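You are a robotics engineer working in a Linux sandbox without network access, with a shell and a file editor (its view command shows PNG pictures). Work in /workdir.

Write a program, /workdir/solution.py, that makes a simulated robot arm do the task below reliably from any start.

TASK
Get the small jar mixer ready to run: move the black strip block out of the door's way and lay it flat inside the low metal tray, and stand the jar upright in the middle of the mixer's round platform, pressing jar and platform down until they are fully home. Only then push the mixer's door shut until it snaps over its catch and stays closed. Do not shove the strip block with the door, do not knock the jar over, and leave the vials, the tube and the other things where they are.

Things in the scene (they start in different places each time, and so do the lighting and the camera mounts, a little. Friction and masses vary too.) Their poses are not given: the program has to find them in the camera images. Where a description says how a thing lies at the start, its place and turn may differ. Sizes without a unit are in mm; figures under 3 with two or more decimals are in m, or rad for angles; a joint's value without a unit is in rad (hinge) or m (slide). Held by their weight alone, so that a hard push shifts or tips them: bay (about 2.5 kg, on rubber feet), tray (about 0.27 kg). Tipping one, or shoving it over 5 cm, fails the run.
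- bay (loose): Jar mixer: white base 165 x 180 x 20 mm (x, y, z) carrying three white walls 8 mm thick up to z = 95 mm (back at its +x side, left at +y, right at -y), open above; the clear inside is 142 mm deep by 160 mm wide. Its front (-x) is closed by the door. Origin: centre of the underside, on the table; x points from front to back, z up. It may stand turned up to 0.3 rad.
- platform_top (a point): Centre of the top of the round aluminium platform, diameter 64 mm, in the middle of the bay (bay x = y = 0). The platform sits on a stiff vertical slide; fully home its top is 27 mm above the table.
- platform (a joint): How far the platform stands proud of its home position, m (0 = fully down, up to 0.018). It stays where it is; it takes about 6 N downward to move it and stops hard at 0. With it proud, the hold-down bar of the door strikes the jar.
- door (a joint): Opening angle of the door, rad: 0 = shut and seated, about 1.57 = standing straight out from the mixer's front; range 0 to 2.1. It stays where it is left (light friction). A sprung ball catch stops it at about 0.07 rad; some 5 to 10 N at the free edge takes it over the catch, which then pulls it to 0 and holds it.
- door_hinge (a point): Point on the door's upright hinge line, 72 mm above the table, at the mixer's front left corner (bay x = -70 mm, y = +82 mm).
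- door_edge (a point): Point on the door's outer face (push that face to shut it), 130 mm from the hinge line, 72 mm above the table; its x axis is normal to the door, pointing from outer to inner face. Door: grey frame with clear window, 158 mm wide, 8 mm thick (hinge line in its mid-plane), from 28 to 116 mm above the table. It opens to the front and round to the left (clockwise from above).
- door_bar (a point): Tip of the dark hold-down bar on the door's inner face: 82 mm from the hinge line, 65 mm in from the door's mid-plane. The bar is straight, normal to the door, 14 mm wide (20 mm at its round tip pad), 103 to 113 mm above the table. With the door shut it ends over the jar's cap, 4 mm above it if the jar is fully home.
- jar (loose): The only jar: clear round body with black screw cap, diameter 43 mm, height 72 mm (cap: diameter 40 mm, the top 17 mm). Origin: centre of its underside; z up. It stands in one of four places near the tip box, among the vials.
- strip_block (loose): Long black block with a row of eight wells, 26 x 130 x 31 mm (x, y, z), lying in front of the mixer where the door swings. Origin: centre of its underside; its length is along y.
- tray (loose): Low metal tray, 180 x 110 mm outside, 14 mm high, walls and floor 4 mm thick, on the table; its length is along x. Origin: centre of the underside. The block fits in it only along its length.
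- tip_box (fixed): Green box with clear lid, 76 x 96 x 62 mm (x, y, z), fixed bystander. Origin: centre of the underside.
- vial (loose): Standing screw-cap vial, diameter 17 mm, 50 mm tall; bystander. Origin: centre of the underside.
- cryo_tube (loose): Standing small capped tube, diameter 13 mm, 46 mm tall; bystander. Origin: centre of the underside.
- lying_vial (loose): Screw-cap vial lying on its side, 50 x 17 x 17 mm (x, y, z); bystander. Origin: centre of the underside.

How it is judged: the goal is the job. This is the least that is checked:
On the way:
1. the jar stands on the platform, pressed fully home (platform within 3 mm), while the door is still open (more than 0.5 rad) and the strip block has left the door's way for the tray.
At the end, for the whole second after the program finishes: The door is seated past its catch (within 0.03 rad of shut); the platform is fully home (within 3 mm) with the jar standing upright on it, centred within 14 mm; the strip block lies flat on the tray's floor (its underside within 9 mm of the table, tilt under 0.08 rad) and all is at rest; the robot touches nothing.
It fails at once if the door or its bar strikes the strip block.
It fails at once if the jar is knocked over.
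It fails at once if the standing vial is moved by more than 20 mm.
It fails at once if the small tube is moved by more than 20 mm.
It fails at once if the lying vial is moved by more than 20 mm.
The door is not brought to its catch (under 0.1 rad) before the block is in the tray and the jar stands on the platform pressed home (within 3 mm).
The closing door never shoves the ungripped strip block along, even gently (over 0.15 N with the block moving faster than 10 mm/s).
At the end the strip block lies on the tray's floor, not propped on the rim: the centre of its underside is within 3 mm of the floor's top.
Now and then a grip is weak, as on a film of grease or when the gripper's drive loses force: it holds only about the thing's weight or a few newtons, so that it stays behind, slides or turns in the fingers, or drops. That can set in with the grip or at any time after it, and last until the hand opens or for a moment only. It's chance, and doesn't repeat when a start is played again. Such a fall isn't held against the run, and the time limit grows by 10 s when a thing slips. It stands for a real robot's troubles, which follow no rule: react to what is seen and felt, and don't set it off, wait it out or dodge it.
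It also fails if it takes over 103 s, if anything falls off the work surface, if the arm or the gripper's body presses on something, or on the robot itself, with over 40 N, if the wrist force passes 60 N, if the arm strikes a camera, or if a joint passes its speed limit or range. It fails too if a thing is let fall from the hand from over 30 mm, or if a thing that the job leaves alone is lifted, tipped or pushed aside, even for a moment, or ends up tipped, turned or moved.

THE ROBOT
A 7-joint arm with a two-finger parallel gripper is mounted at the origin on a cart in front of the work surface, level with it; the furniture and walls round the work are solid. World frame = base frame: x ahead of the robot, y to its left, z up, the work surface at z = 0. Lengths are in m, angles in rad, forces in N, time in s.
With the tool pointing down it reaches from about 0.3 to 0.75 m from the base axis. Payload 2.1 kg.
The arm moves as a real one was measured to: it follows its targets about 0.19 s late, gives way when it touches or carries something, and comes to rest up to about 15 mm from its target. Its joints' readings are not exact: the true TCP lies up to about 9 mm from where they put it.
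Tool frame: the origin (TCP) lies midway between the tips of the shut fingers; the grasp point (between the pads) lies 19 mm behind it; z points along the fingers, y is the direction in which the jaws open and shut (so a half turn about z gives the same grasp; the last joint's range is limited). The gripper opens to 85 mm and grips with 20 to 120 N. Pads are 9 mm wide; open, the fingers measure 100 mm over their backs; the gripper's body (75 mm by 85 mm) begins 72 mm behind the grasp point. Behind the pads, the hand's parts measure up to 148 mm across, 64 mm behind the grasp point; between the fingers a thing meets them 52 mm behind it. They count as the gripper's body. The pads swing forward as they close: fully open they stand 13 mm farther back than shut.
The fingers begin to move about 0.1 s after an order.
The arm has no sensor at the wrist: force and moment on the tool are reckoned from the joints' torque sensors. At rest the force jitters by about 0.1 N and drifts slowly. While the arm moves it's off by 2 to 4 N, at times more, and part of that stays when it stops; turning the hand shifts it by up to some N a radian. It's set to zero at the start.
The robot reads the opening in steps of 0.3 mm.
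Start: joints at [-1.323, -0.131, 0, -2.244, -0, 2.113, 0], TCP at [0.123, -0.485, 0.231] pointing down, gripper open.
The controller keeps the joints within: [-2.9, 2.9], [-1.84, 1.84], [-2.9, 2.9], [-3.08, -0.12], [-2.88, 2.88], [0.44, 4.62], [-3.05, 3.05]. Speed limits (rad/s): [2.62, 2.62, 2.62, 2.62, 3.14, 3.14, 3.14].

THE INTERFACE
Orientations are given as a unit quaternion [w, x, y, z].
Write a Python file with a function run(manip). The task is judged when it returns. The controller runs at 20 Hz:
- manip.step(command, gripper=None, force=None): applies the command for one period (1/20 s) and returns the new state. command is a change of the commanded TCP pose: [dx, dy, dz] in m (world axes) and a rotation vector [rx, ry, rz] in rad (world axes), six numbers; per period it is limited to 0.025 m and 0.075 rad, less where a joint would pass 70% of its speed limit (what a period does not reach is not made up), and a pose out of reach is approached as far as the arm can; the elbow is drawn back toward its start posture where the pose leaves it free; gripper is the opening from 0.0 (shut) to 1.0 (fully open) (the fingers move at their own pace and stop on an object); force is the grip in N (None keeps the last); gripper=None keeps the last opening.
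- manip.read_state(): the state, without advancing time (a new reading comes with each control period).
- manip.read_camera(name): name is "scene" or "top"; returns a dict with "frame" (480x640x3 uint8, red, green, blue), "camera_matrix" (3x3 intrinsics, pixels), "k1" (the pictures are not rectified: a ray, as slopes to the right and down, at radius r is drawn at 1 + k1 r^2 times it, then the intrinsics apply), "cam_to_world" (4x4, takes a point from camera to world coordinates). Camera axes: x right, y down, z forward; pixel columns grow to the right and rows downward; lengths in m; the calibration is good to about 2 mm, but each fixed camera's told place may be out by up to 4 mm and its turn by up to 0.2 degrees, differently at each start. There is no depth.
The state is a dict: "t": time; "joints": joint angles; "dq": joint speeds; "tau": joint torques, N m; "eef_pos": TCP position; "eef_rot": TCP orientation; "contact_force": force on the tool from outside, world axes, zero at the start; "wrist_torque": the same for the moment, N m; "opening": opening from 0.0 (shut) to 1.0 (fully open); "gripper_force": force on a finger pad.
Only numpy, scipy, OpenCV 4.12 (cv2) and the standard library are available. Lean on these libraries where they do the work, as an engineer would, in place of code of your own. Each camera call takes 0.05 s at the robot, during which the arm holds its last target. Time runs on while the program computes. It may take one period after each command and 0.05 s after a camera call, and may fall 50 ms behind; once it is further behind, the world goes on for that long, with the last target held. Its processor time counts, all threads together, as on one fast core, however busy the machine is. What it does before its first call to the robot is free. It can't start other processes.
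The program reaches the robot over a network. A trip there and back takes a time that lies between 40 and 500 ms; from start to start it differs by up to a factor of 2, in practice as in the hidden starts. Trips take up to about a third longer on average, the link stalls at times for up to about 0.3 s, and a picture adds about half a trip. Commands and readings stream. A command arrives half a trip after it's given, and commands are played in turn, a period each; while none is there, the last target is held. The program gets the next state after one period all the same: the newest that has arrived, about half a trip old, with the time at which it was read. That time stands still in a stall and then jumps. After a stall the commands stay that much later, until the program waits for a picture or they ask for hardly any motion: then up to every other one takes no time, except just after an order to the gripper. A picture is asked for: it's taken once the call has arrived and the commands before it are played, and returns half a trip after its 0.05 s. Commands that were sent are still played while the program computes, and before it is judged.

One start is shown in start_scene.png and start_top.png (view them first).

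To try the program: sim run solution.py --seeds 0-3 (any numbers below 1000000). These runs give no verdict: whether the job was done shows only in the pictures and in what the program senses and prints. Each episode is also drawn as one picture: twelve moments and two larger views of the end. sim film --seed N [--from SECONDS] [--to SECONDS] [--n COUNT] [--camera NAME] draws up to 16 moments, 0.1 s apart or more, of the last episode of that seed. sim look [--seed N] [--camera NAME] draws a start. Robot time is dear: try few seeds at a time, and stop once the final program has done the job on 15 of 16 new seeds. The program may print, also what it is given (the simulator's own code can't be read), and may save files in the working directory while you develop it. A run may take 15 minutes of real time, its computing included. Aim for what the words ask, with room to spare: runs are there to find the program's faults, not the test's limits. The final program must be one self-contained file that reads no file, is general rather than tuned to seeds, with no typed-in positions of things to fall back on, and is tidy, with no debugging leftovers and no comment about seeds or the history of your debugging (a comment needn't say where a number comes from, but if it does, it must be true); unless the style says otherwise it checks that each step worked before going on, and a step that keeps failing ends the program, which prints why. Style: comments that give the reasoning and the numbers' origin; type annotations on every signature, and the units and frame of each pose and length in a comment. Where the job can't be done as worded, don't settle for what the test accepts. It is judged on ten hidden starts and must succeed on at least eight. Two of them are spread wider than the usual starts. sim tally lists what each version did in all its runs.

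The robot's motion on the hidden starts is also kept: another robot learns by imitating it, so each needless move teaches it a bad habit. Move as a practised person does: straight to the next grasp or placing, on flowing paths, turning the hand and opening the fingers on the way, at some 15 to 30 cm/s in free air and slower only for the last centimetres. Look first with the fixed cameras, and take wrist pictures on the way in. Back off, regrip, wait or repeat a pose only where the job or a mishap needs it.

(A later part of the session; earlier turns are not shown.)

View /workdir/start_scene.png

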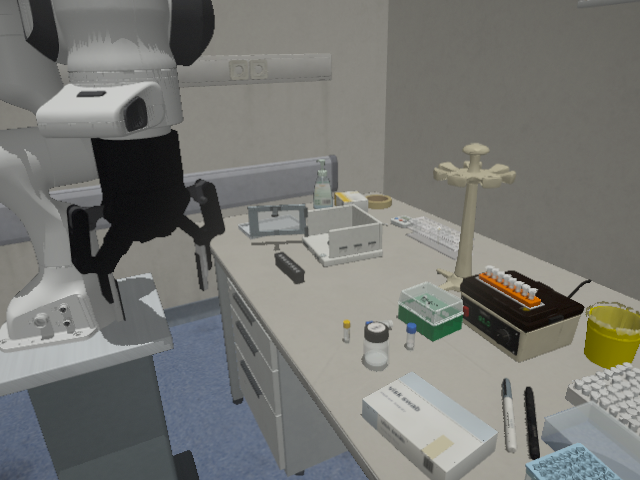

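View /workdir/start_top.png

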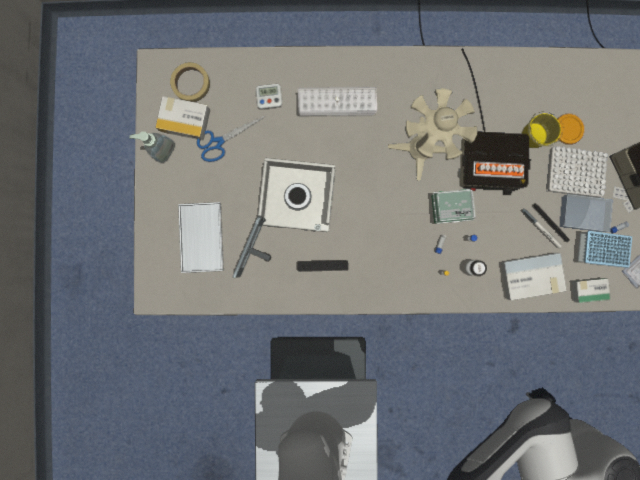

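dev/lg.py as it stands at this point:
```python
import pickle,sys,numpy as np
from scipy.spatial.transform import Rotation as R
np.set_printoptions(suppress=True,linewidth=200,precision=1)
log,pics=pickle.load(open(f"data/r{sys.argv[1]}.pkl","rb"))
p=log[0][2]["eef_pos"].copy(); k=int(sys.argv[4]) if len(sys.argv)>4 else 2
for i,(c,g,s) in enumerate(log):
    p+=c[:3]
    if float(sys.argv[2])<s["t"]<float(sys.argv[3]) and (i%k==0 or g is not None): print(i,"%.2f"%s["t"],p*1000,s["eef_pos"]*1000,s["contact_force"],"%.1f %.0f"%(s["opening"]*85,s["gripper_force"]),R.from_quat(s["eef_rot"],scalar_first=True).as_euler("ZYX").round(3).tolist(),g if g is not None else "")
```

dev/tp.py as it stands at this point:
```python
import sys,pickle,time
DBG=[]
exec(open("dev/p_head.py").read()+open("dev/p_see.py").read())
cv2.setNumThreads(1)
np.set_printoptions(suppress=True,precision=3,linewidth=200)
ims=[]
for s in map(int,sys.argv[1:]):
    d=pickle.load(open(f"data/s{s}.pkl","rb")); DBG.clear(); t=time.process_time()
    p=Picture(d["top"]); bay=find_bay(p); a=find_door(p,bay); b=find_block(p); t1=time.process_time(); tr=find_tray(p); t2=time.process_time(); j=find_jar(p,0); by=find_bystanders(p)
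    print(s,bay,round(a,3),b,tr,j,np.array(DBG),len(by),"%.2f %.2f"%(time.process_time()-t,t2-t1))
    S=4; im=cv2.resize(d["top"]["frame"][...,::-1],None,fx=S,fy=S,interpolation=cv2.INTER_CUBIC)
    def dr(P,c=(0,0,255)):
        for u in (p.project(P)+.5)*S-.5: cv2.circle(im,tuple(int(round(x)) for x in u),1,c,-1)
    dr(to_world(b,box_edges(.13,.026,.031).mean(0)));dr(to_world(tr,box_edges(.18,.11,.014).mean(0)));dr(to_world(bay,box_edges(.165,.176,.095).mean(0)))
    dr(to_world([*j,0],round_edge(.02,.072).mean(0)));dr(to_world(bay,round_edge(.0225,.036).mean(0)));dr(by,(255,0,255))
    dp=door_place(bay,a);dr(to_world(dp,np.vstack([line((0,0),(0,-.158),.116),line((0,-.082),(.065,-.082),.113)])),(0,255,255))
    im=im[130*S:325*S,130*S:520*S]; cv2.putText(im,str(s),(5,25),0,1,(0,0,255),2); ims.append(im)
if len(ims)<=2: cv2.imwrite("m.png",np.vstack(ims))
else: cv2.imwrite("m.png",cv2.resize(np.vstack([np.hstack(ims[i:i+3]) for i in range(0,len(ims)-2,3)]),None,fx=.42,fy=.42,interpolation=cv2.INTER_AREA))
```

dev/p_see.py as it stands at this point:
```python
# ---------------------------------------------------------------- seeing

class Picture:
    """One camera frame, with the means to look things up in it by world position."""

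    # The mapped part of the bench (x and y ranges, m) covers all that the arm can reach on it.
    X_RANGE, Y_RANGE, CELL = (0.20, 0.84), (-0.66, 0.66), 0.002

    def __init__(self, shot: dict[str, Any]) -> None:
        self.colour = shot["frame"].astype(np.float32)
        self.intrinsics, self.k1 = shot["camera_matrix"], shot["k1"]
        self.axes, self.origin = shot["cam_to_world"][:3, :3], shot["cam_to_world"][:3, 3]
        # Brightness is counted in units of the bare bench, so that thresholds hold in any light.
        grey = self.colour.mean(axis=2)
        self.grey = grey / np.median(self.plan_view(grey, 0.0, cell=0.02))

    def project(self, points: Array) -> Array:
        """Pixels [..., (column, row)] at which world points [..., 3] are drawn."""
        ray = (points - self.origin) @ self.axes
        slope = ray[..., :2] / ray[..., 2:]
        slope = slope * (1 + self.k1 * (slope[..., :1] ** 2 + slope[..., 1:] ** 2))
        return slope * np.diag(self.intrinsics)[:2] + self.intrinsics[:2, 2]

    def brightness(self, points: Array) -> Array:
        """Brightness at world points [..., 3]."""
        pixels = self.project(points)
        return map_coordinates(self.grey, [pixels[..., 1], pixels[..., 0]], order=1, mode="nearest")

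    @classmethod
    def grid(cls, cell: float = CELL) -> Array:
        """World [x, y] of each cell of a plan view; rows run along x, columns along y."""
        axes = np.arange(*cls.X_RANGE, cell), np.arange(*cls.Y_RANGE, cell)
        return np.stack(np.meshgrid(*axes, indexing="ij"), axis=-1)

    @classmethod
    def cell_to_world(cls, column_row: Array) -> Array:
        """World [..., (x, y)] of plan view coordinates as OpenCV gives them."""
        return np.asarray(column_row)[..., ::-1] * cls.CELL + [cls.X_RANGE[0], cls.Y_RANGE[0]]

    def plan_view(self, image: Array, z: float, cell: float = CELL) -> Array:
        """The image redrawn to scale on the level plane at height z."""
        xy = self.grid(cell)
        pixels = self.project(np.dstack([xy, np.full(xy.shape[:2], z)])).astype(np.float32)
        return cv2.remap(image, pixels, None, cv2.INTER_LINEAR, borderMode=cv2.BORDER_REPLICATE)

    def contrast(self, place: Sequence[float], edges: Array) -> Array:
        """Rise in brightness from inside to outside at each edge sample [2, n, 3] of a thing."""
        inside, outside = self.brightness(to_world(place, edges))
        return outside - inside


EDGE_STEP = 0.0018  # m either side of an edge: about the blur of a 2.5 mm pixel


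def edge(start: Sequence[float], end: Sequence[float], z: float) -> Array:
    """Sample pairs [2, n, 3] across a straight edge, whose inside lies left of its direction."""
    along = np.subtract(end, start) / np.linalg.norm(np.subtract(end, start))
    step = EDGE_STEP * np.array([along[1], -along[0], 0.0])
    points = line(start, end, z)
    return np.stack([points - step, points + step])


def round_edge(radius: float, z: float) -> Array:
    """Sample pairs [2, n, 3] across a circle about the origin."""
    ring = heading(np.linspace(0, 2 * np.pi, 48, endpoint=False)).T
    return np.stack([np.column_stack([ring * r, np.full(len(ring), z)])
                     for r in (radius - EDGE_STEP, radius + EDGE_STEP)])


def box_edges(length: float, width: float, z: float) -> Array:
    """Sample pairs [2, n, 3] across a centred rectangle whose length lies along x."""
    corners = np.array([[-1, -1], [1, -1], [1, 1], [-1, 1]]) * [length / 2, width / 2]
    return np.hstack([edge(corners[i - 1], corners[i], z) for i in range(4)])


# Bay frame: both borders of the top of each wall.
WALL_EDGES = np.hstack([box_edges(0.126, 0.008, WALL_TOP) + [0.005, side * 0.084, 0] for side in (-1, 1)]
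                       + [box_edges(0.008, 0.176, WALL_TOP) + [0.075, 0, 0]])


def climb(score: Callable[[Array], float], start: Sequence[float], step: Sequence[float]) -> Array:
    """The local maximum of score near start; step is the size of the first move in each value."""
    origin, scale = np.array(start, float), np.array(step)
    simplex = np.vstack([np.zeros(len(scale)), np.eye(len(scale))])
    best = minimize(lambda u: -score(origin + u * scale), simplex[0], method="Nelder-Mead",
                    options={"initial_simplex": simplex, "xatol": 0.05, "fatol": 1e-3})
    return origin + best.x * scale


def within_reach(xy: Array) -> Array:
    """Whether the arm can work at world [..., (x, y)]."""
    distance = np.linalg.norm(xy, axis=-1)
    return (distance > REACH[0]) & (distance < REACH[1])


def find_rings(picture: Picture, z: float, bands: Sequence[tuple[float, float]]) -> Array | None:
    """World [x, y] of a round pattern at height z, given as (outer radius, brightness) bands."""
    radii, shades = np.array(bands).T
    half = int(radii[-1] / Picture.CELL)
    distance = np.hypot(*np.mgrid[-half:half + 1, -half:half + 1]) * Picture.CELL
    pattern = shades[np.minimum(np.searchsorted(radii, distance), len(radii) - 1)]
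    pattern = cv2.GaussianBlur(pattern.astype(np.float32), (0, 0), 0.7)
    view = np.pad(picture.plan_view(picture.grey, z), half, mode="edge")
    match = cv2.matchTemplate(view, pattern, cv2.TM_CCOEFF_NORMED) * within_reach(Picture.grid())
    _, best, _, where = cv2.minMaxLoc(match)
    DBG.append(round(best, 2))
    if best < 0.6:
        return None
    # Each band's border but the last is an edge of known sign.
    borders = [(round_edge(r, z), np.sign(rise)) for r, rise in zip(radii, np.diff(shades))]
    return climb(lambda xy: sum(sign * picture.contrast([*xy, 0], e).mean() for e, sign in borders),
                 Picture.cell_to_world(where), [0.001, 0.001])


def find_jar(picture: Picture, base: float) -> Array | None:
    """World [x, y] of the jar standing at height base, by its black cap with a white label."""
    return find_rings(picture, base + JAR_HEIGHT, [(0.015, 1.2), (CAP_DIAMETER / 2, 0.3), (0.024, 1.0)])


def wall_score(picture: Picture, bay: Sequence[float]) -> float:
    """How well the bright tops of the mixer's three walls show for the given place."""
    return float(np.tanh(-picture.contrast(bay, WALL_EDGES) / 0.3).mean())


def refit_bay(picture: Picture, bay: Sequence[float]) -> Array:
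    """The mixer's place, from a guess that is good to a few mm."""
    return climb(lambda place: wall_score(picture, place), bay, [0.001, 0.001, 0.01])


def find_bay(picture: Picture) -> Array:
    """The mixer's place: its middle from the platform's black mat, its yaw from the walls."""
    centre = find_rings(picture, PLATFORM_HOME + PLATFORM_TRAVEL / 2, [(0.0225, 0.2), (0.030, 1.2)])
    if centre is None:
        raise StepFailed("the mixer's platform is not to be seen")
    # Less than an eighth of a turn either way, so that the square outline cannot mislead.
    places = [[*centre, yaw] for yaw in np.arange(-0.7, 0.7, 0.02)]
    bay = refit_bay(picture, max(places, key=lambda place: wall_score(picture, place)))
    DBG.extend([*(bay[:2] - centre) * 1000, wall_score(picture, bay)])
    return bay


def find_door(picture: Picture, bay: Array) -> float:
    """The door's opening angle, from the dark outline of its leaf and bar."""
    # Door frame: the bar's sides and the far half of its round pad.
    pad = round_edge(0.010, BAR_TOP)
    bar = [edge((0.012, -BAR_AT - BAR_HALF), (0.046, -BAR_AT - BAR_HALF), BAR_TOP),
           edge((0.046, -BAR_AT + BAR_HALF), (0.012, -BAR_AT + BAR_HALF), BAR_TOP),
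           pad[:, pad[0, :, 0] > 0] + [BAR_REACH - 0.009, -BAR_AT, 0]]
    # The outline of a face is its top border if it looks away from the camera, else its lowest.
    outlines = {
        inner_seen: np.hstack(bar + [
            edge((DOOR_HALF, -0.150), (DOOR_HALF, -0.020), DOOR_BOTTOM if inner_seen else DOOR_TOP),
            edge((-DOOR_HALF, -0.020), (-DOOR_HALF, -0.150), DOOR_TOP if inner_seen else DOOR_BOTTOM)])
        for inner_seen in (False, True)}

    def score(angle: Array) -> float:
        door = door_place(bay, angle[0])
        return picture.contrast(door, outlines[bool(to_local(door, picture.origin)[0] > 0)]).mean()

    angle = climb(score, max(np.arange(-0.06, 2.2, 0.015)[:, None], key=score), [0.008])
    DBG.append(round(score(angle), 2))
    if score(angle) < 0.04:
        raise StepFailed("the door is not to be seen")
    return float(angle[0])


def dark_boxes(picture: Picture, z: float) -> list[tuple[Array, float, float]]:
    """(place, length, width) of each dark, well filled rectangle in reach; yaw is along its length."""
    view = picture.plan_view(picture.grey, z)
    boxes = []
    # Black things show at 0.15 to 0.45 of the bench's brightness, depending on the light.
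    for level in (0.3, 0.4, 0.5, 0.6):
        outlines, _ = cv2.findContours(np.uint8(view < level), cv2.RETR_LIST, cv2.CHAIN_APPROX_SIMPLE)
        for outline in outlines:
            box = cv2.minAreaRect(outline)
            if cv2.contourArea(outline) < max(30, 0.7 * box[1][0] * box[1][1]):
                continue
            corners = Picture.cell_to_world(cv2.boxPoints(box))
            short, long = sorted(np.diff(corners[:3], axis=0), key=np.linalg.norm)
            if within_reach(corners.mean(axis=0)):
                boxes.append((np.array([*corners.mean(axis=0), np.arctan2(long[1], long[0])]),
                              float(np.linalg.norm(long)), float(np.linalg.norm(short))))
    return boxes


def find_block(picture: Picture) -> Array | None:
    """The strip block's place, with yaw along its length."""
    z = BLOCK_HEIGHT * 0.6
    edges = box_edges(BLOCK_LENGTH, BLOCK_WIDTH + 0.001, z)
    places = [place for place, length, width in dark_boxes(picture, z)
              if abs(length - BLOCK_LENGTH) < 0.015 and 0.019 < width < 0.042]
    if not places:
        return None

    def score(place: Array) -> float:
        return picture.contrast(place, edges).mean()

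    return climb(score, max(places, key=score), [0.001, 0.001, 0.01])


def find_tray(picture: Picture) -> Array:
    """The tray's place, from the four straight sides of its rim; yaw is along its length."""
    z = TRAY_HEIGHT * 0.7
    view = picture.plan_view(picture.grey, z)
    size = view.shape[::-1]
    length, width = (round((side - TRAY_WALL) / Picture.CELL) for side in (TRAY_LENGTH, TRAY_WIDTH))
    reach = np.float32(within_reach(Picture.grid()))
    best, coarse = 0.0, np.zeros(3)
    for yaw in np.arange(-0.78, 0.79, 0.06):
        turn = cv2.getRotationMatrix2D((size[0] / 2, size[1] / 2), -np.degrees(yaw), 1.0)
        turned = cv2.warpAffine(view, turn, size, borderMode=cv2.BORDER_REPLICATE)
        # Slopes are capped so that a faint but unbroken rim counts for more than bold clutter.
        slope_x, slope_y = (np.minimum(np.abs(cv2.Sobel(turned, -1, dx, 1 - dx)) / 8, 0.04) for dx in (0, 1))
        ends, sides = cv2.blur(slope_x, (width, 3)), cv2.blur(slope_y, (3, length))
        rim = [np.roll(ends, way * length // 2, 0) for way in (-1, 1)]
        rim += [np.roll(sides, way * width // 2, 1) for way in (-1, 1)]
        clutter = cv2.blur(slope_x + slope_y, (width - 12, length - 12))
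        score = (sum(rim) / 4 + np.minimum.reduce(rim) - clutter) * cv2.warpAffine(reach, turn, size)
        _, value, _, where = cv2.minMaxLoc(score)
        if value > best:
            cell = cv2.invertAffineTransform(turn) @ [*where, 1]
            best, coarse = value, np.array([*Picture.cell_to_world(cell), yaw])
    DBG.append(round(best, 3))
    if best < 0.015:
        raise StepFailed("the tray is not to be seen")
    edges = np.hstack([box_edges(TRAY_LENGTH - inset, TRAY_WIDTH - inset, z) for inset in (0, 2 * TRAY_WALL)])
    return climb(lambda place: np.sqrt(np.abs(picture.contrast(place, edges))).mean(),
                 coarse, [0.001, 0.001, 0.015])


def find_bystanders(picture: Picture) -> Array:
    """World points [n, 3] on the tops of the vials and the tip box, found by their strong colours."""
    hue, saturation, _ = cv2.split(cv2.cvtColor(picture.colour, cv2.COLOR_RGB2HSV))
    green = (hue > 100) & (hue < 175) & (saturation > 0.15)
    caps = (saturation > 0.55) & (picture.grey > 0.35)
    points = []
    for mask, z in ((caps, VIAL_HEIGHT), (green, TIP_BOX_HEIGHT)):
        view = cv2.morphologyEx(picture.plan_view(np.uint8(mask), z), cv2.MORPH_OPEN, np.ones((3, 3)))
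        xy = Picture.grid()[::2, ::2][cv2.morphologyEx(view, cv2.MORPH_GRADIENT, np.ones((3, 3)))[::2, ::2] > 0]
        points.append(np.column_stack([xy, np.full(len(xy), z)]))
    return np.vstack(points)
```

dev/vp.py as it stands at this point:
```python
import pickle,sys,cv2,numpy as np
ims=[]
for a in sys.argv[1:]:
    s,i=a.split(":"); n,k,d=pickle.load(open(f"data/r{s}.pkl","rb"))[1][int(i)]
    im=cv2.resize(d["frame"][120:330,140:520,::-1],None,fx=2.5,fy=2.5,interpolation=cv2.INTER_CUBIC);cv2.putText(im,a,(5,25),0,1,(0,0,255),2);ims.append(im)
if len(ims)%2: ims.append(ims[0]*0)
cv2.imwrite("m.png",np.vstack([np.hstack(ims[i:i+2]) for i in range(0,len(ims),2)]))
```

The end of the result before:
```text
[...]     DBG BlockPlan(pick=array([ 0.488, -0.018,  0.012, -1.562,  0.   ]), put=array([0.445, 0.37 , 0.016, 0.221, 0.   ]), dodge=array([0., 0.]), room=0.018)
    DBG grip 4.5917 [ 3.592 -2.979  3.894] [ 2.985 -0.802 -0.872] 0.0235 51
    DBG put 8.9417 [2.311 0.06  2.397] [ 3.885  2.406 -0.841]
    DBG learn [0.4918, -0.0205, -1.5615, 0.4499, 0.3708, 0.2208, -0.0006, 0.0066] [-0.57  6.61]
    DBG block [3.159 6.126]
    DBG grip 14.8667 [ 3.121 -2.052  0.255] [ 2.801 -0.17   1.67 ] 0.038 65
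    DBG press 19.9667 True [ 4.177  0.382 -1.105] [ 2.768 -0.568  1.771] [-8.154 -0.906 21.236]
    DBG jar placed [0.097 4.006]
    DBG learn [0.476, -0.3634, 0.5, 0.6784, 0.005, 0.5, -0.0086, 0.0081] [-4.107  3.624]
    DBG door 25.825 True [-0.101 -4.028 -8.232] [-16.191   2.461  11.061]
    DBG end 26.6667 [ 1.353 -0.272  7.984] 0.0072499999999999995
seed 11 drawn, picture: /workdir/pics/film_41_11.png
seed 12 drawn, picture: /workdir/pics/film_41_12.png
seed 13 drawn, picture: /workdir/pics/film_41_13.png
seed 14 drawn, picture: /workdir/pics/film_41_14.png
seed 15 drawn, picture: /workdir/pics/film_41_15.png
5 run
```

```bash
cd /workdir; python3 dev/lg.py 11 3.8 10 3; time sim look --seed 100 --camera top; ls -t pics | head -3
```

```text
68 4.03 [457.3 -57.8  15.5] [446.2 -55.4  13.8] [-0.8  0.5  1.9] 65.9 0 [-1.784, 0.005, 3.135] 0.0
69 4.07 [457.2 -57.8  15.5] [446.7 -55.5  13.9] [-0.9  0.1  1.9] 65.9 0 [-1.784, 0.005, 3.136] 
72 4.22 [457.3 -57.2  14. ] [448.1 -56.3  14.4] [-0.9  0.2  2.8] 65.9 0 [-1.784, 0.003, 3.138] 
75 4.38 [456.2 -56.8  12.3] [448.7 -57.8  14.5] [-0.7 -1.   1.9] 65.9 0 [-1.785, 0.0, 3.139] 
78 4.53 [455.  -56.3  11.3] [449.3 -58.9  14.5] [-0.1  0.4  1.6] 47.7 0 [-1.785, -0.002, 3.14] 
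81 4.67 [454.1 -55.7  10.8] [450.6 -59.3  14.8] [-3.4  0.2 14.3] 25.3 10 [-1.786, -0.004, -3.141] 
84 4.83 [453.5 -55.5  11.5] [451.3 -59.   15.1] [-0.7  0.8  8.9] 23.5 51 [-1.786, -0.005, -3.14] 
87 4.96 [446.4 -57.3  15.8] [451.3 -59.   15.1] [-0.5  0.6  8.6] 23.5 51 [-1.786, -0.006, -3.14] 
90 5.12 [444.8 -56.4  35.2] [450.9 -58.7  14.4] [0.5 0.2 2.1] 25.6 6 [-1.786, -0.006, -3.141] 
93 5.27 [448.1 -57.8  67.9] [450.5 -58.3  13.8] [ 1.2 -0.2  2.2] 25.6 6 [-1.786, -0.007, 3.14] 
96 5.42 [447.1 -58.2 105.5] [450.  -58.1  13.4] [ 0.5 -1.   1.9] 25.6 6 [-1.785, -0.008, 3.138] 
99 5.58 [448.  -53.7 142.9] [446.5 -57.   17.8] [-0.7 -0.8 -1. ] 25.6 5 [-1.78, -0.01, 3.125] 
102 5.72 [453.7 -43.3 166.4] [446.8 -58.3  39. ] [ 0.1 -0.7 -0.8] 22.9 55 [-1.78, -0.014, 3.118] 
105 5.87 [464.2 -17.  169.7] [449.6 -61.5  74. ] [ 1.6 -2.3 -0.4] 22.9 55 [-1.785, -0.018, 3.118] 
108 6.03 [478.1  16.8 169.4] [451.3 -60.3 118.8] [-0.8  0.5 -0.1] 22.9 55 [-1.783, -0.018, 3.122] 
111 6.17 [492.5  55.5 168.9] [453.9 -53.1 152.1] [-1.5 -1.4  2. ] 22.9 55 [-1.758, -0.014, 3.131] 
114 6.33 [506.4  93.6 168.7] [460.4 -32.3 168.5] [ 0.2 -2.3  1.5] 22.9 55 [-1.661, -0.013, 3.139] 
117 6.47 [520.3 130.9 168.5] [469.3   0.3 169.8] [-0.6 -1.1 -0.4] 22.9 55 [-1.519, -0.01, 3.141] 
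120 6.62 [534.1 168.  168.3] [480.4  38.4 168.4] [0.3 1.6 1.1] 22.9 55 [-1.369, -0.003, 3.141] 
123 6.78 [547.9 204.7 168.1] [494.3  80.5 167.5] [-0.1 -0.9 -0.2] 22.9 55 [-1.196, 0.002, 3.141] 
126 6.92 [561.9 241.1 168. ] [507.6 117.5 167.4] [1.7 0.5 0.2] 22.9 55 [-1.033, 0.004, -3.142] 
129 7.08 [575.  276.8 166.4] [521.  153.4 167.6] [ 1.  -0.6  0.1] 22.9 55 [-0.869, 0.005, -3.141] 
132 7.22 [585.7 304.  153.3] [534.3 189.2 167.7] [ 1.  -1.1 -1.2] 22.9 55 [-0.706, 0.006, -3.141] 
135 7.37 [587.4 322.4 120.7] [546.8 223.1 167.9] [ 2.1 -1.5 -0.5] 22.9 55 [-0.552, 0.006, -3.141] 
138 7.53 [586.1 324.9  83.2] [560.8 260.2 167.3] [ 2.1 -0.6 -0.5] 22.9 55 [-0.382, 0.006, -3.141] 
141 7.67 [586.3 323.9  54.8] [572.9 290.9 159.8] [2.2 1.4 1.2] 22.9 55 [-0.242, 0.001, -3.137] 
144 7.83 [590.2 324.2  38.5] [576.2 313.2 136.5] [5.  1.2 0. ] 22.9 55 [-0.151, 0.003, -3.134] 
147 7.97 [590.3 323.9  25.1] [576.3 322.7  98.5] [ 1.3 -0.6  0.4] 22.9 55 [-0.126, 0.009, -3.131] 
150 8.12 [589.5 324.5  18.1] [577.9 322.1  61.6] [ 3.8 -1.5 -0.3] 22.9 55 [-0.127, 0.014, -3.133] 
153 8.27 [589.  325.   16.4] [579.9 319.8  38.1] [ 2.8 -1.6  0.8] 22.9 55 [-0.13, 0.013, -3.134] 
156 8.43 [590.6 324.8  19.1] [581.2 318.7  24.5] [ 0.8 -0.6  0.6] 22.9 55 [-0.131, 0.008, -3.137] 
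157 8.47 [590.9 324.8  19.4] [581.5 318.9  23.1] [ 0.4 -0.4  3.3] 22.9 55 [-0.13, 0.007, -3.138] 0.5176470588235293
159 8.57 [590.3 324.5  18.9] [582.5 319.5  23.2] [0.2 0.1 3.6] 22.9 55 [-0.125, 0.002, -3.138] 
162 8.72 [589.5 324.2  18.3] [583.1 319.5  23.2] [-0.6  0.8  4.4] 22.9 55 [-0.118, -0.0, -3.139] 
165 8.88 [588.8 323.9  17.6] [584.4 319.3  23.2] [0.9 0.3 0.3] 26.6 0 [-0.115, -0.002, -3.138] 
168 9.03 [584.3 320.1  20.6] [584.8 317.5  21.1] [ 0.8 -0.9  0.5] 44.0 0 [-0.115, -0.001, -3.14] 
171 9.18 [580.8 318.5  41.9] [584.5 316.8  19.3] [ 1.4 -0.9  1.4] 44.0 0 [-0.114, 0.0, -3.141] 
174 9.32 [584.9 317.2  82.5] [583.9 316.9  18.5] [ 1.8 -0.6  1.8] 44.0 0 [-0.114, 0.002, 3.141] 
177 9.47 [584.2 316.4 122.3] [583.6 316.6  17.9] [1.2 0.1 1.4] 44.0 0 [-0.113, 0.002, 3.139] 
180 9.62 [578.6 305.5 148.7] [583.4 315.9  22.2] [ 1.9  0.1 -0.2] 44.0 0 [-0.112, 0.004, 3.135] 
181 9.68 [575.5 300.7 154.3] [583.9 316.4  29.6] [2.4 2.3 0.7] 44.0 0 [-0.112, 0.005, 3.134] 0.9411764705882353
183 9.78 [571.3 286.3 160.4] [586.9 316.8  51.6] [2.2 1.6 0.2] 44.0 0 [-0.113, 0.002, 3.133] 
186 9.93 [565.9 253.1 162.5] [590.5 315.6  97.2] [2.2 0.1 1.5] 44.0 0 [-0.116, -0.002, 3.134] 
picture: /workdir/pics/look_1.png
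look_1.png
film_41_15.png
film_41_14.png

real	0m5.564s
user	0m0.044s
sys	0m0.017s
```

```bash
cd /workdir; mkdir -p looks; (for k in 0 1 2; do :; done; for s in $(seq 100 159); do f=$(sim look --seed $s --camera top | awk '/picture/{print $2}'); mv $f looks/$s.png; done) ; python3 - <<'E'
import pickle,sys
DBG=[]
exec(open("dev/p_head.py").read()+open("dev/p_see.py").read()+open("dev/p_arm.py").read()+open("dev/p_job.py").read())
np.set_printoptions(suppress=True,precision=3,linewidth=200)
d=pickle.load(open("data/s7.pkl","rb"))["top"]
for s in range(100,160):
    d["frame"]=cv2.imread(f"looks/{s}.png")[...,::-1].copy(); DBG.clear()
    try:
        p=Picture(d);bay=find_bay(p);sc=Scene(bay,find_door(p,bay),find_tray(p),find_block(p),find_jar(p,0),find_bystanders(p));pl=plan_block(sc)
        print(s,bay,round(sc.door,2),sc.tray,sc.jar,np.array(DBG),"room %.3f"%pl.room,pl.dodge,"%.3f"%np.linalg.norm(pl.pick[:2]-sc.block[:2]))
    except Exception as e: print(s,"ERR",repr(e),DBG)
E
```

```text
100 [ 0.645  0.015 -0.293] 1.9 [0.502 0.217 0.01 ] [ 0.41  -0.315] [ 0.9   -0.372  0.623  0.518  0.14   0.048  0.8  ] room 0.006 [0. 0.] 0.039
101 [ 0.635 -0.072  0.017] 0.3 [ 0.51   0.301 -0.26 ] [ 0.429 -0.287] [ 0.91  -2.666  0.09   0.387  0.05   0.044  0.87 ] room 0.011 [0. 0.] 0.039
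102 [ 0.602  0.066 -0.098] 1.75 [0.511 0.305 0.036] [ 0.371 -0.406] [ 0.9   -1.181  2.599  0.444  0.11   0.064  0.81 ] room 0.018 [0. 0.] 0.000
103 [0.599 0.103 0.199] 1.77 [0.539 0.336 0.204] [ 0.4   -0.186] [ 0.92  -0.608  1.521  0.476  0.09   0.056  0.9  ] room 0.018 [0. 0.] 0.000
104 [ 0.629  0.029 -0.226] 1.61 [0.576 0.277 0.176] [ 0.35  -0.407] [0.93  0.392 1.957 0.622 0.13  0.061 0.82 ] room 0.018 [0. 0.] 0.000
105 [0.626 0.078 0.027] 1.61 [ 0.448  0.308 -0.11 ] [ 0.449 -0.402] [ 0.93  -1.043  1.209  0.496  0.11   0.048  0.84 ] room 0.018 [-0.01  -0.006] 0.000
106 [ 0.61  -0.026 -0.052] 1.85 [ 0.573  0.373 -0.221] [ 0.398 -0.281] [0.91  1.484 1.194 0.677 0.19  0.064 0.79 ] room 0.018 [0. 0.] 0.000
107 [ 0.67  -0.009  0.154] 1.66 [ 0.457  0.24  -0.198] [ 0.431 -0.335] [ 0.91  -0.349  2.19   0.455  0.11   0.059  0.84 ] room 0.018 [-0.006 -0.01 ] 0.000
108 [ 0.674 -0.099 -0.124] 1.56 [ 0.506  0.194 -0.231] [ 0.504 -0.411] [0.93  0.676 2.12  0.731 0.11  0.067 0.86 ] room 0.018 [-0.    -0.012] 0.000
109 [ 0.652  0.071 -0.128] 1.66 [ 0.417  0.323 -0.188] [ 0.423 -0.221] [0.92  0.947 0.172 0.59  0.12  0.059 0.88 ] room 0.018 [0. 0.] 0.000
110 [ 0.665 -0.082 -0.029] 1.57 [0.551 0.196 0.018] [ 0.392 -0.353] [ 0.87  -0.605  3.706  0.522  0.11   0.06   0.85 ] room 0.018 [-0.01  -0.006] 0.000
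111 [ 0.673 -0.013  0.112] 1.8 [ 0.527  0.229 -0.035] [ 0.368 -0.283] [0.94  0.78  1.321 0.572 0.18  0.054 0.86 ] room 0.018 [0. 0.] 0.000
112 [ 0.682 -0.022 -0.282] 1.5 [0.503 0.256 0.138] [ 0.439 -0.433] [ 0.9   -0.724  3.086  0.4    0.12   0.051  0.82 ] room 0.018 [-0.012  0.   ] 0.000
113 [ 0.622 -0.006  0.028] 1.61 [ 0.551  0.229 -0.217] [ 0.403 -0.33 ] [ 0.94  -2.991  0.766  0.461  0.11   0.049  0.85 ] room 0.018 [0. 0.] 0.000
114 [0.654 0.06  0.104] 1.7 [ 0.515  0.274 -0.197] [ 0.416 -0.412] [ 0.93  -1.056  1.467  0.486  0.11   0.054  0.86 ] room 0.018 [0. 0.] 0.000
115 [0.611 0.104 0.185] 1.45 [ 0.491  0.326 -0.206] [ 0.46  -0.224] [ 0.93  -0.714  2.075  0.42   0.08   0.039  0.9  ] room 0.018 [-0.006 -0.01 ] 0.000
116 [0.665 0.006 0.227] 1.69 [0.468 0.205 0.174] [ 0.429 -0.353] [ 0.93  -0.538  1.144  0.563  0.1    0.049  0.84 ] room 0.018 [0. 0.] 0.000
117 [ 0.595 -0.057 -0.126] 0.29 [0.483 0.327 0.144] [ 0.373 -0.408] [ 0.92  -1.819  1.343  0.689  0.07   0.04   0.85 ] room 0.006 [0. 0.] 0.039
118 [ 0.617  0.003 -0.196] 1.65 [ 0.432  0.233 -0.066] [ 0.421 -0.27 ] [ 0.92  -1.236  2.267  0.452  0.08   0.048  0.88 ] room 0.018 [-0.006 -0.01 ] 0.000
119 [ 0.594  0.024 -0.199] 1.75 [0.423 0.324 0.089] [ 0.401 -0.257] [0.92  0.032 1.457 0.547 0.1   0.063 0.85 ] room 0.018 [0. 0.] 0.000
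120 [0.699 0.022 0.09 ] 1.74 [ 0.439  0.38  -0.162] [ 0.453 -0.172] [ 0.92  -1.616 -1.054  0.479  0.15   0.043  0.86 ] room 0.018 [0. 0.] 0.000
121 [0.615 0.058 0.039] 1.72 [ 0.45   0.284 -0.065] [ 0.458 -0.288] [ 0.9   -1.783  0.774  0.492  0.1    0.056  0.85 ] room 0.018 [0. 0.] 0.000
122 [ 0.621 -0.075 -0.161] 1.78 [ 0.553  0.271 -0.176] [ 0.462 -0.385] [ 0.92  -0.033  1.038  0.665  0.09   0.062  0.86 ] room 0.018 [0. 0.] 0.000
123 [ 0.714 -0.021 -0.212] 1.56 [ 0.474  0.371 -0.181] [ 0.494 -0.293] [ 0.87  -0.896  1.667  0.758  0.21   0.063  0.81 ] room 0.018 [0. 0.] 0.000
124 [0.592 0.108 0.146] 1.7 [ 0.547  0.295 -0.133] [ 0.485 -0.422] [ 0.91  -1.231  1.649  0.454  0.12   0.057  0.86 ] room 0.018 [0. 0.] 0.000
125 [ 0.642 -0.063 -0.216] 1.5 [0.578 0.182 0.107] [ 0.372 -0.288] [ 0.93  -1.61   3.162  0.553  0.12   0.057  0.89 ] room 0.018 [-0.021 -0.012] 0.000
126 [0.63  0.136 0.294] 1.56 [ 0.582  0.354 -0.012] [ 0.481 -0.342] [ 0.93  -0.086  0.097  0.553  0.19   0.061  0.89 ] room 0.018 [-0.012 -0.021] 0.000
127 [0.607 0.055 0.242] 1.59 [ 0.527  0.302 -0.053] [ 0.448 -0.33 ] [ 0.94  -0.875  0.756  0.502  0.12   0.048  0.86 ] room 0.018 [-0.    -0.012] 0.000
128 [ 0.696  0.072 -0.044] 1.49 [0.496 0.223 0.106] [ 0.447 -0.262] [ 0.93  -1.367  0.431  0.563  0.17   0.063  0.8  ] room 0.018 [-0.012 -0.021] 0.000
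129 [0.611 0.037 0.19 ] 1.8 [0.5   0.336 0.021] [ 0.335 -0.265] [0.92  0.047 0.423 0.688 0.12  0.06  0.79 ] room 0.018 [0. 0.] 0.000
130 [ 0.711 -0.035 -0.049] 1.74 [ 0.444  0.313 -0.157] [ 0.466 -0.29 ] [ 0.91  -2.148 -0.002  0.587  0.06   0.046  0.87 ] room 0.018 [0. 0.] 0.000
131 [ 0.642 -0.051 -0.243] 1.46 [ 0.473  0.305 -0.226] [ 0.407 -0.368] [ 0.88  -1.532  3.668  0.436  0.1    0.058  0.82 ] room 0.018 [-0.01  -0.006] 0.000
132 [ 0.638 -0.045  0.176] 1.7 [0.553 0.25  0.202] [ 0.507 -0.304] [ 0.92  -1.579 -0.339  0.623  0.06   0.06   0.79 ] room 0.018 [-0.01  -0.006] 0.000
133 [ 0.678 -0.032  0.05 ] 1.69 [0.432 0.231 0.004] [ 0.425 -0.349] [ 0.87  -0.916 -0.331  0.546  0.07   0.046  0.85 ] room 0.018 [-0.01  -0.006] 0.000
134 [ 0.626 -0.105  0.159] 1.61 [ 0.408  0.312 -0.104] [ 0.486 -0.351] [0.92  0.07  3.677 0.64  0.17  0.063 0.84 ] room 0.018 [0. 0.] 0.000
135 [0.637 0.021 0.261] 1.55 [0.573 0.275 0.164] [ 0.453 -0.381] [ 0.87  -1.832  1.949  0.587  0.12   0.059  0.84 ] room 0.018 [0.012 0.   ] 0.000
136 [ 0.63   0.05  -0.115] 1.77 [ 0.586  0.244 -0.048] [ 0.456 -0.373] [ 0.92  -2.17   3.537  0.283  0.1    0.054  0.86 ] room 0.018 [0. 0.] 0.000
137 [ 0.68  -0.017  0.082] 1.65 [ 0.52   0.22  -0.004] [ 0.386 -0.311] [ 0.92  -0.836  1.143  0.638  0.12   0.059  0.87 ] room 0.018 [0. 0.] 0.000
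138 [0.617 0.071 0.244] 1.85 [ 0.474  0.279 -0.119] [ 0.387 -0.364] [ 0.91  -0.645 -0.498  0.542  0.1    0.048  0.84 ] room 0.018 [0. 0.] 0.000
139 [ 0.597 -0.09  -0.292] 1.83 [0.48  0.285 0.194] [ 0.373 -0.313] [0.92  0.675 3.333 0.608 0.13  0.056 0.8  ] room 0.018 [0. 0.] 0.000
140 [ 0.661  0.083 -0.185] 1.74 [ 0.602  0.353 -0.07 ] [ 0.434 -0.286] [0.88  0.512 0.735 0.64  0.26  0.048 0.83 ] room 0.018 [0. 0.] 0.000
141 [ 0.672  0.065 -0.207] 1.68 [0.475 0.359 0.129] [ 0.459 -0.272] [0.84  1.04  0.442 0.607 0.17  0.058 0.79 ] room 0.018 [0. 0.] 0.000
142 [0.663 0.01  0.252] 1.69 [0.536 0.261 0.029] [ 0.495 -0.288] [ 0.92  -1.154  1.526  0.548  0.12   0.055  0.87 ] room 0.018 [0. 0.] 0.000
143 [0.62  0.014 0.094] 1.63 [0.589 0.186 0.119] [ 0.484 -0.203] [ 0.92  -3.302  1.859  0.535  0.07   0.043  0.85 ] room 0.018 [0. 0.] 0.000
144 [ 0.638 -0.031 -0.239] 1.62 [ 0.549  0.358 -0.221] [ 0.432 -0.366] [ 0.92  -0.375  0.893  0.524  0.12   0.048  0.86 ] room 0.018 [-0.006 -0.01 ] 0.000
145 [ 0.621  0.039 -0.21 ] 1.8 [0.548 0.253 0.031] [ 0.475 -0.275] [ 0.92  -1.424  1.457  0.405  0.14   0.055  0.87 ] room 0.018 [0. 0.] 0.000
146 [ 0.668 -0.003 -0.084] 1.87 [ 0.504  0.245 -0.009] [ 0.513 -0.394] [ 0.82  -1.048 -0.372  0.515  0.08   0.058  0.84 ] room 0.018 [0. 0.] 0.000
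147 [0.612 0.007 0.033] 1.75 [ 0.561  0.255 -0.245] [ 0.428 -0.238] [ 0.91  -0.051  0.063  0.662  0.09   0.061  0.88 ] room 0.018 [0. 0.] 0.000
148 [ 0.697 -0.005  0.091] 1.62 [ 0.573  0.208 -0.111] [ 0.408 -0.292] [ 0.9   -2.024  1.487  0.458  0.12   0.056  0.84 ] room 0.018 [0. 0.] 0.000
149 [ 0.609 -0.077  0.102] 1.63 [0.558 0.308 0.079] [ 0.42  -0.347] [ 0.93  -0.613  0.985  0.508  0.13   0.058  0.85 ] room 0.018 [-0.    -0.012] 0.000
150 [ 0.663 -0.054 -0.102] 1.74 [0.558 0.21  0.104] [ 0.368 -0.302] [ 0.91  -1.3    2.804  0.506  0.11   0.054  0.83 ] room 0.018 [0. 0.] 0.000
151 [0.641 0.053 0.108] 1.7 [ 0.523  0.349 -0.058] [ 0.439 -0.283] [ 0.92  -1.085  1.173  0.566  0.19   0.063  0.82 ] room 0.018 [-0.01  -0.006] 0.000
152 [ 0.645 -0.04  -0.008] 1.68 [0.579 0.228 0.146] [ 0.358 -0.387] [ 0.94  -0.37   1.003  0.581  0.17   0.056  0.85 ] room 0.018 [0. 0.] 0.000
153 [0.623 0.004 0.185] 1.59 [0.486 0.198 0.178] [ 0.443 -0.382] [ 0.92  -1.     0.624  0.706  0.06   0.042  0.83 ] room 0.018 [-0.01  -0.006] 0.000
154 [ 0.683  0.011 -0.209] 1.87 [ 0.452  0.387 -0.063] [ 0.447 -0.34 ] [ 0.9    0.68  -0.672  0.392  0.11   0.06   0.84 ] room 0.018 [0. 0.] 0.000
155 [0.68  0.05  0.047] 1.6 [ 0.585  0.281 -0.21 ] [ 0.491 -0.349] [ 0.94  -1.221  1.218  0.485  0.17   0.056  0.8  ] room 0.018 [-0.006 -0.01 ] 0.000
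156 [ 0.57  -0.045 -0.264] 1.56 [0.48  0.26  0.152] [ 0.425 -0.343] [ 0.9   -0.303  3.344  0.53   0.13   0.041  0.87 ] room 0.018 [-0.006 -0.01 ] 0.000
157 [ 0.641 -0.026 -0.194] 1.63 [0.502 0.314 0.164] [ 0.394 -0.203] [ 0.9   -1.387  1.241  0.619  0.19   0.065  0.87 ] room 0.018 [-0.012  0.   ] 0.000
158 [ 0.679 -0.024  0.021] 1.76 [ 0.53   0.224 -0.249] [ 0.478 -0.409] [ 0.9   -1.89   0.494  0.551  0.07   0.039  0.87 ] room 0.018 [0. 0.] 0.000
159 [ 0.579 -0.056 -0.119] 1.86 [ 0.47   0.266 -0.001] [ 0.393 -0.343] [ 0.93  -0.556  1.639  0.602  0.13   0.056  0.85 ] room 0.018 [0. 0.] 0.000
```

```bash
cd /workdir; python3 - <<'E'
s=open("dev/p_see.py").read()
a=s.index("def find_door"); b=s.index("def dark_boxes")
s=s[:a]+'''def find_door(picture: Picture, bay: Array) -> float:
    """The door's opening angle: roughly from its leaf and bar as dark strokes, then from their outline."""
    # Door frame: the middle of each stroke, and a line on either side that is sure to be off it.
    leaf = line((0, -0.030), (0, -0.150), (DOOR_BOTTOM + DOOR_TOP) / 2) + np.outer([0, -1, 1], [0.016, 0, 0])[:, None]
    bar = line((0.018, -BAR_AT), (0.058, -BAR_AT), BAR_TOP) + np.outer([0, -1, 1], [0, 0.015, 0])[:, None]

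    def strokes(angle: float) -> float:
        shades = [picture.brightness(to_world(door_place(bay, angle), stroke)) for stroke in (leaf, bar)]
        # Darkness is capped, and both strokes are needed, so that the black block cannot pass for one.
        depths = [np.clip(shade[1:].min(axis=0) - shade[0], -0.1, 0.25).mean() for shade in shades]
        return min(depths) + sum(depths) / 2

    coarse = max(np.arange(-0.04, 2.2, 0.02), key=strokes)
    DBG.append(strokes(coarse))
    DBG.append(max(strokes(a) for a in np.arange(-0.04, 2.2, 0.02) if abs(a - coarse) > 0.2))
    if strokes(coarse) < 0.1:
        raise StepFailed("the door is not to be seen")
    # The outline of a face is its top border if it looks away from the camera, else its lowest.
    inner_seen = to_local(door_place(bay, coarse), picture.origin)[0] > 0
    pad = round_edge(0.010, BAR_TOP)
    outline = np.hstack([
        edge((DOOR_HALF, -0.150), (DOOR_HALF, -0.020), DOOR_BOTTOM if inner_seen else DOOR_TOP),
        edge((-DOOR_HALF, -0.020), (-DOOR_HALF, -0.150), DOOR_TOP if inner_seen else DOOR_BOTTOM),
        edge((0.012, -BAR_AT - BAR_HALF), (0.046, -BAR_AT - BAR_HALF), BAR_TOP),
        edge((0.046, -BAR_AT + BAR_HALF), (0.012, -BAR_AT + BAR_HALF), BAR_TOP),
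        pad[:, pad[0, :, 0] > 0] + [BAR_REACH - 0.009, -BAR_AT, 0]])
    return float(max(coarse + np.arange(-0.07, 0.07, 0.004),
                     key=lambda angle: picture.contrast(door_place(bay, angle), outline).mean()))


'''+s[b:]
open("dev/p_see.py","w").write(s)
E
cat > dev/td.py <<'E'
import pickle,sys,glob
DBG=[]
exec(open("dev/p_head.py").read()+open("dev/p_see.py").read().replace("< 0.1:","< -1:"))
np.set_printoptions(suppress=True,precision=3,linewidth=200)
d=pickle.load(open("data/s7.pkl","rb"))["top"];o=[]
for s in range(100,160):
    d["frame"]=cv2.imread(f"looks/{s}.png")[...,::-1].copy()
    p=Picture(d);bay=find_bay(p);DBG.clear();o.append([s,find_door(p,bay),*DBG])
o=np.array(o);print(o[np.argsort(o[:,2]-o[:,3])][:8],o.min(0),o.max(0))
for s in range(16):
    pics=pickle.load(open(f"data/r{s}.pkl","rb"))[1];p=Picture(pics[0][2]);bay=find_bay(p);DBG.clear();a=find_door(p,bay)
    p=Picture(pics[-1][2]);b=find_door(p,refit_bay(p,bay));print(s,round(a,3),round(b,3),np.array(DBG))
E
python3 dev/td.py
```

```text
[[101.      1.37    0.032   0.016]
 [153.      1.594   0.022  -0.008]
 [138.      1.85    0.073   0.025]
 [108.      1.546   0.101   0.024]
 [147.      1.91    0.18    0.1  ]
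 [132.      1.71    0.074  -0.008]
 [130.      1.738   0.139   0.054]
 [100.      1.894   0.122   0.035]] [100.      1.37    0.022  -0.013] [159.      1.91    0.477   0.107]
0 1.65 0.046 [0.085 0.    0.275 0.002]
1 1.638 0.002 [0.177 0.004 0.195 0.001]
2 1.746 0.002 [ 0.15  -0.002  0.29  -0.006]
3 1.51 0.006 [ 0.423 -0.016  0.304 -0.001]
4 1.694 0.002 [ 0.377  0.055  0.266 -0.009]
5 1.522 -0.002 [ 0.316 -0.     0.236  0.016]
6 1.906 0.006 [ 0.444  0.021  0.177 -0.013]
7 1.626 0.002 [0.47  0.022 0.277 0.008]
8 1.866 0.006 [ 0.398  0.019  0.266 -0.003]
9 1.778 0.01 [ 0.43   0.076  0.188 -0.005]
10 1.714 0.006 [ 0.27  -0.002  0.221  0.003]
11 1.574 0.01 [ 0.418  0.026  0.228 -0.007]
12 1.646 0.006 [0.47  0.034 0.343 0.004]
13 1.542 0.006 [ 0.37  -0.     0.232 -0.006]
14 1.774 -0.002 [ 0.309 -0.     0.163 -0.014]
15 1.742 0.006 [ 0.334  0.025  0.26  -0.004]
```

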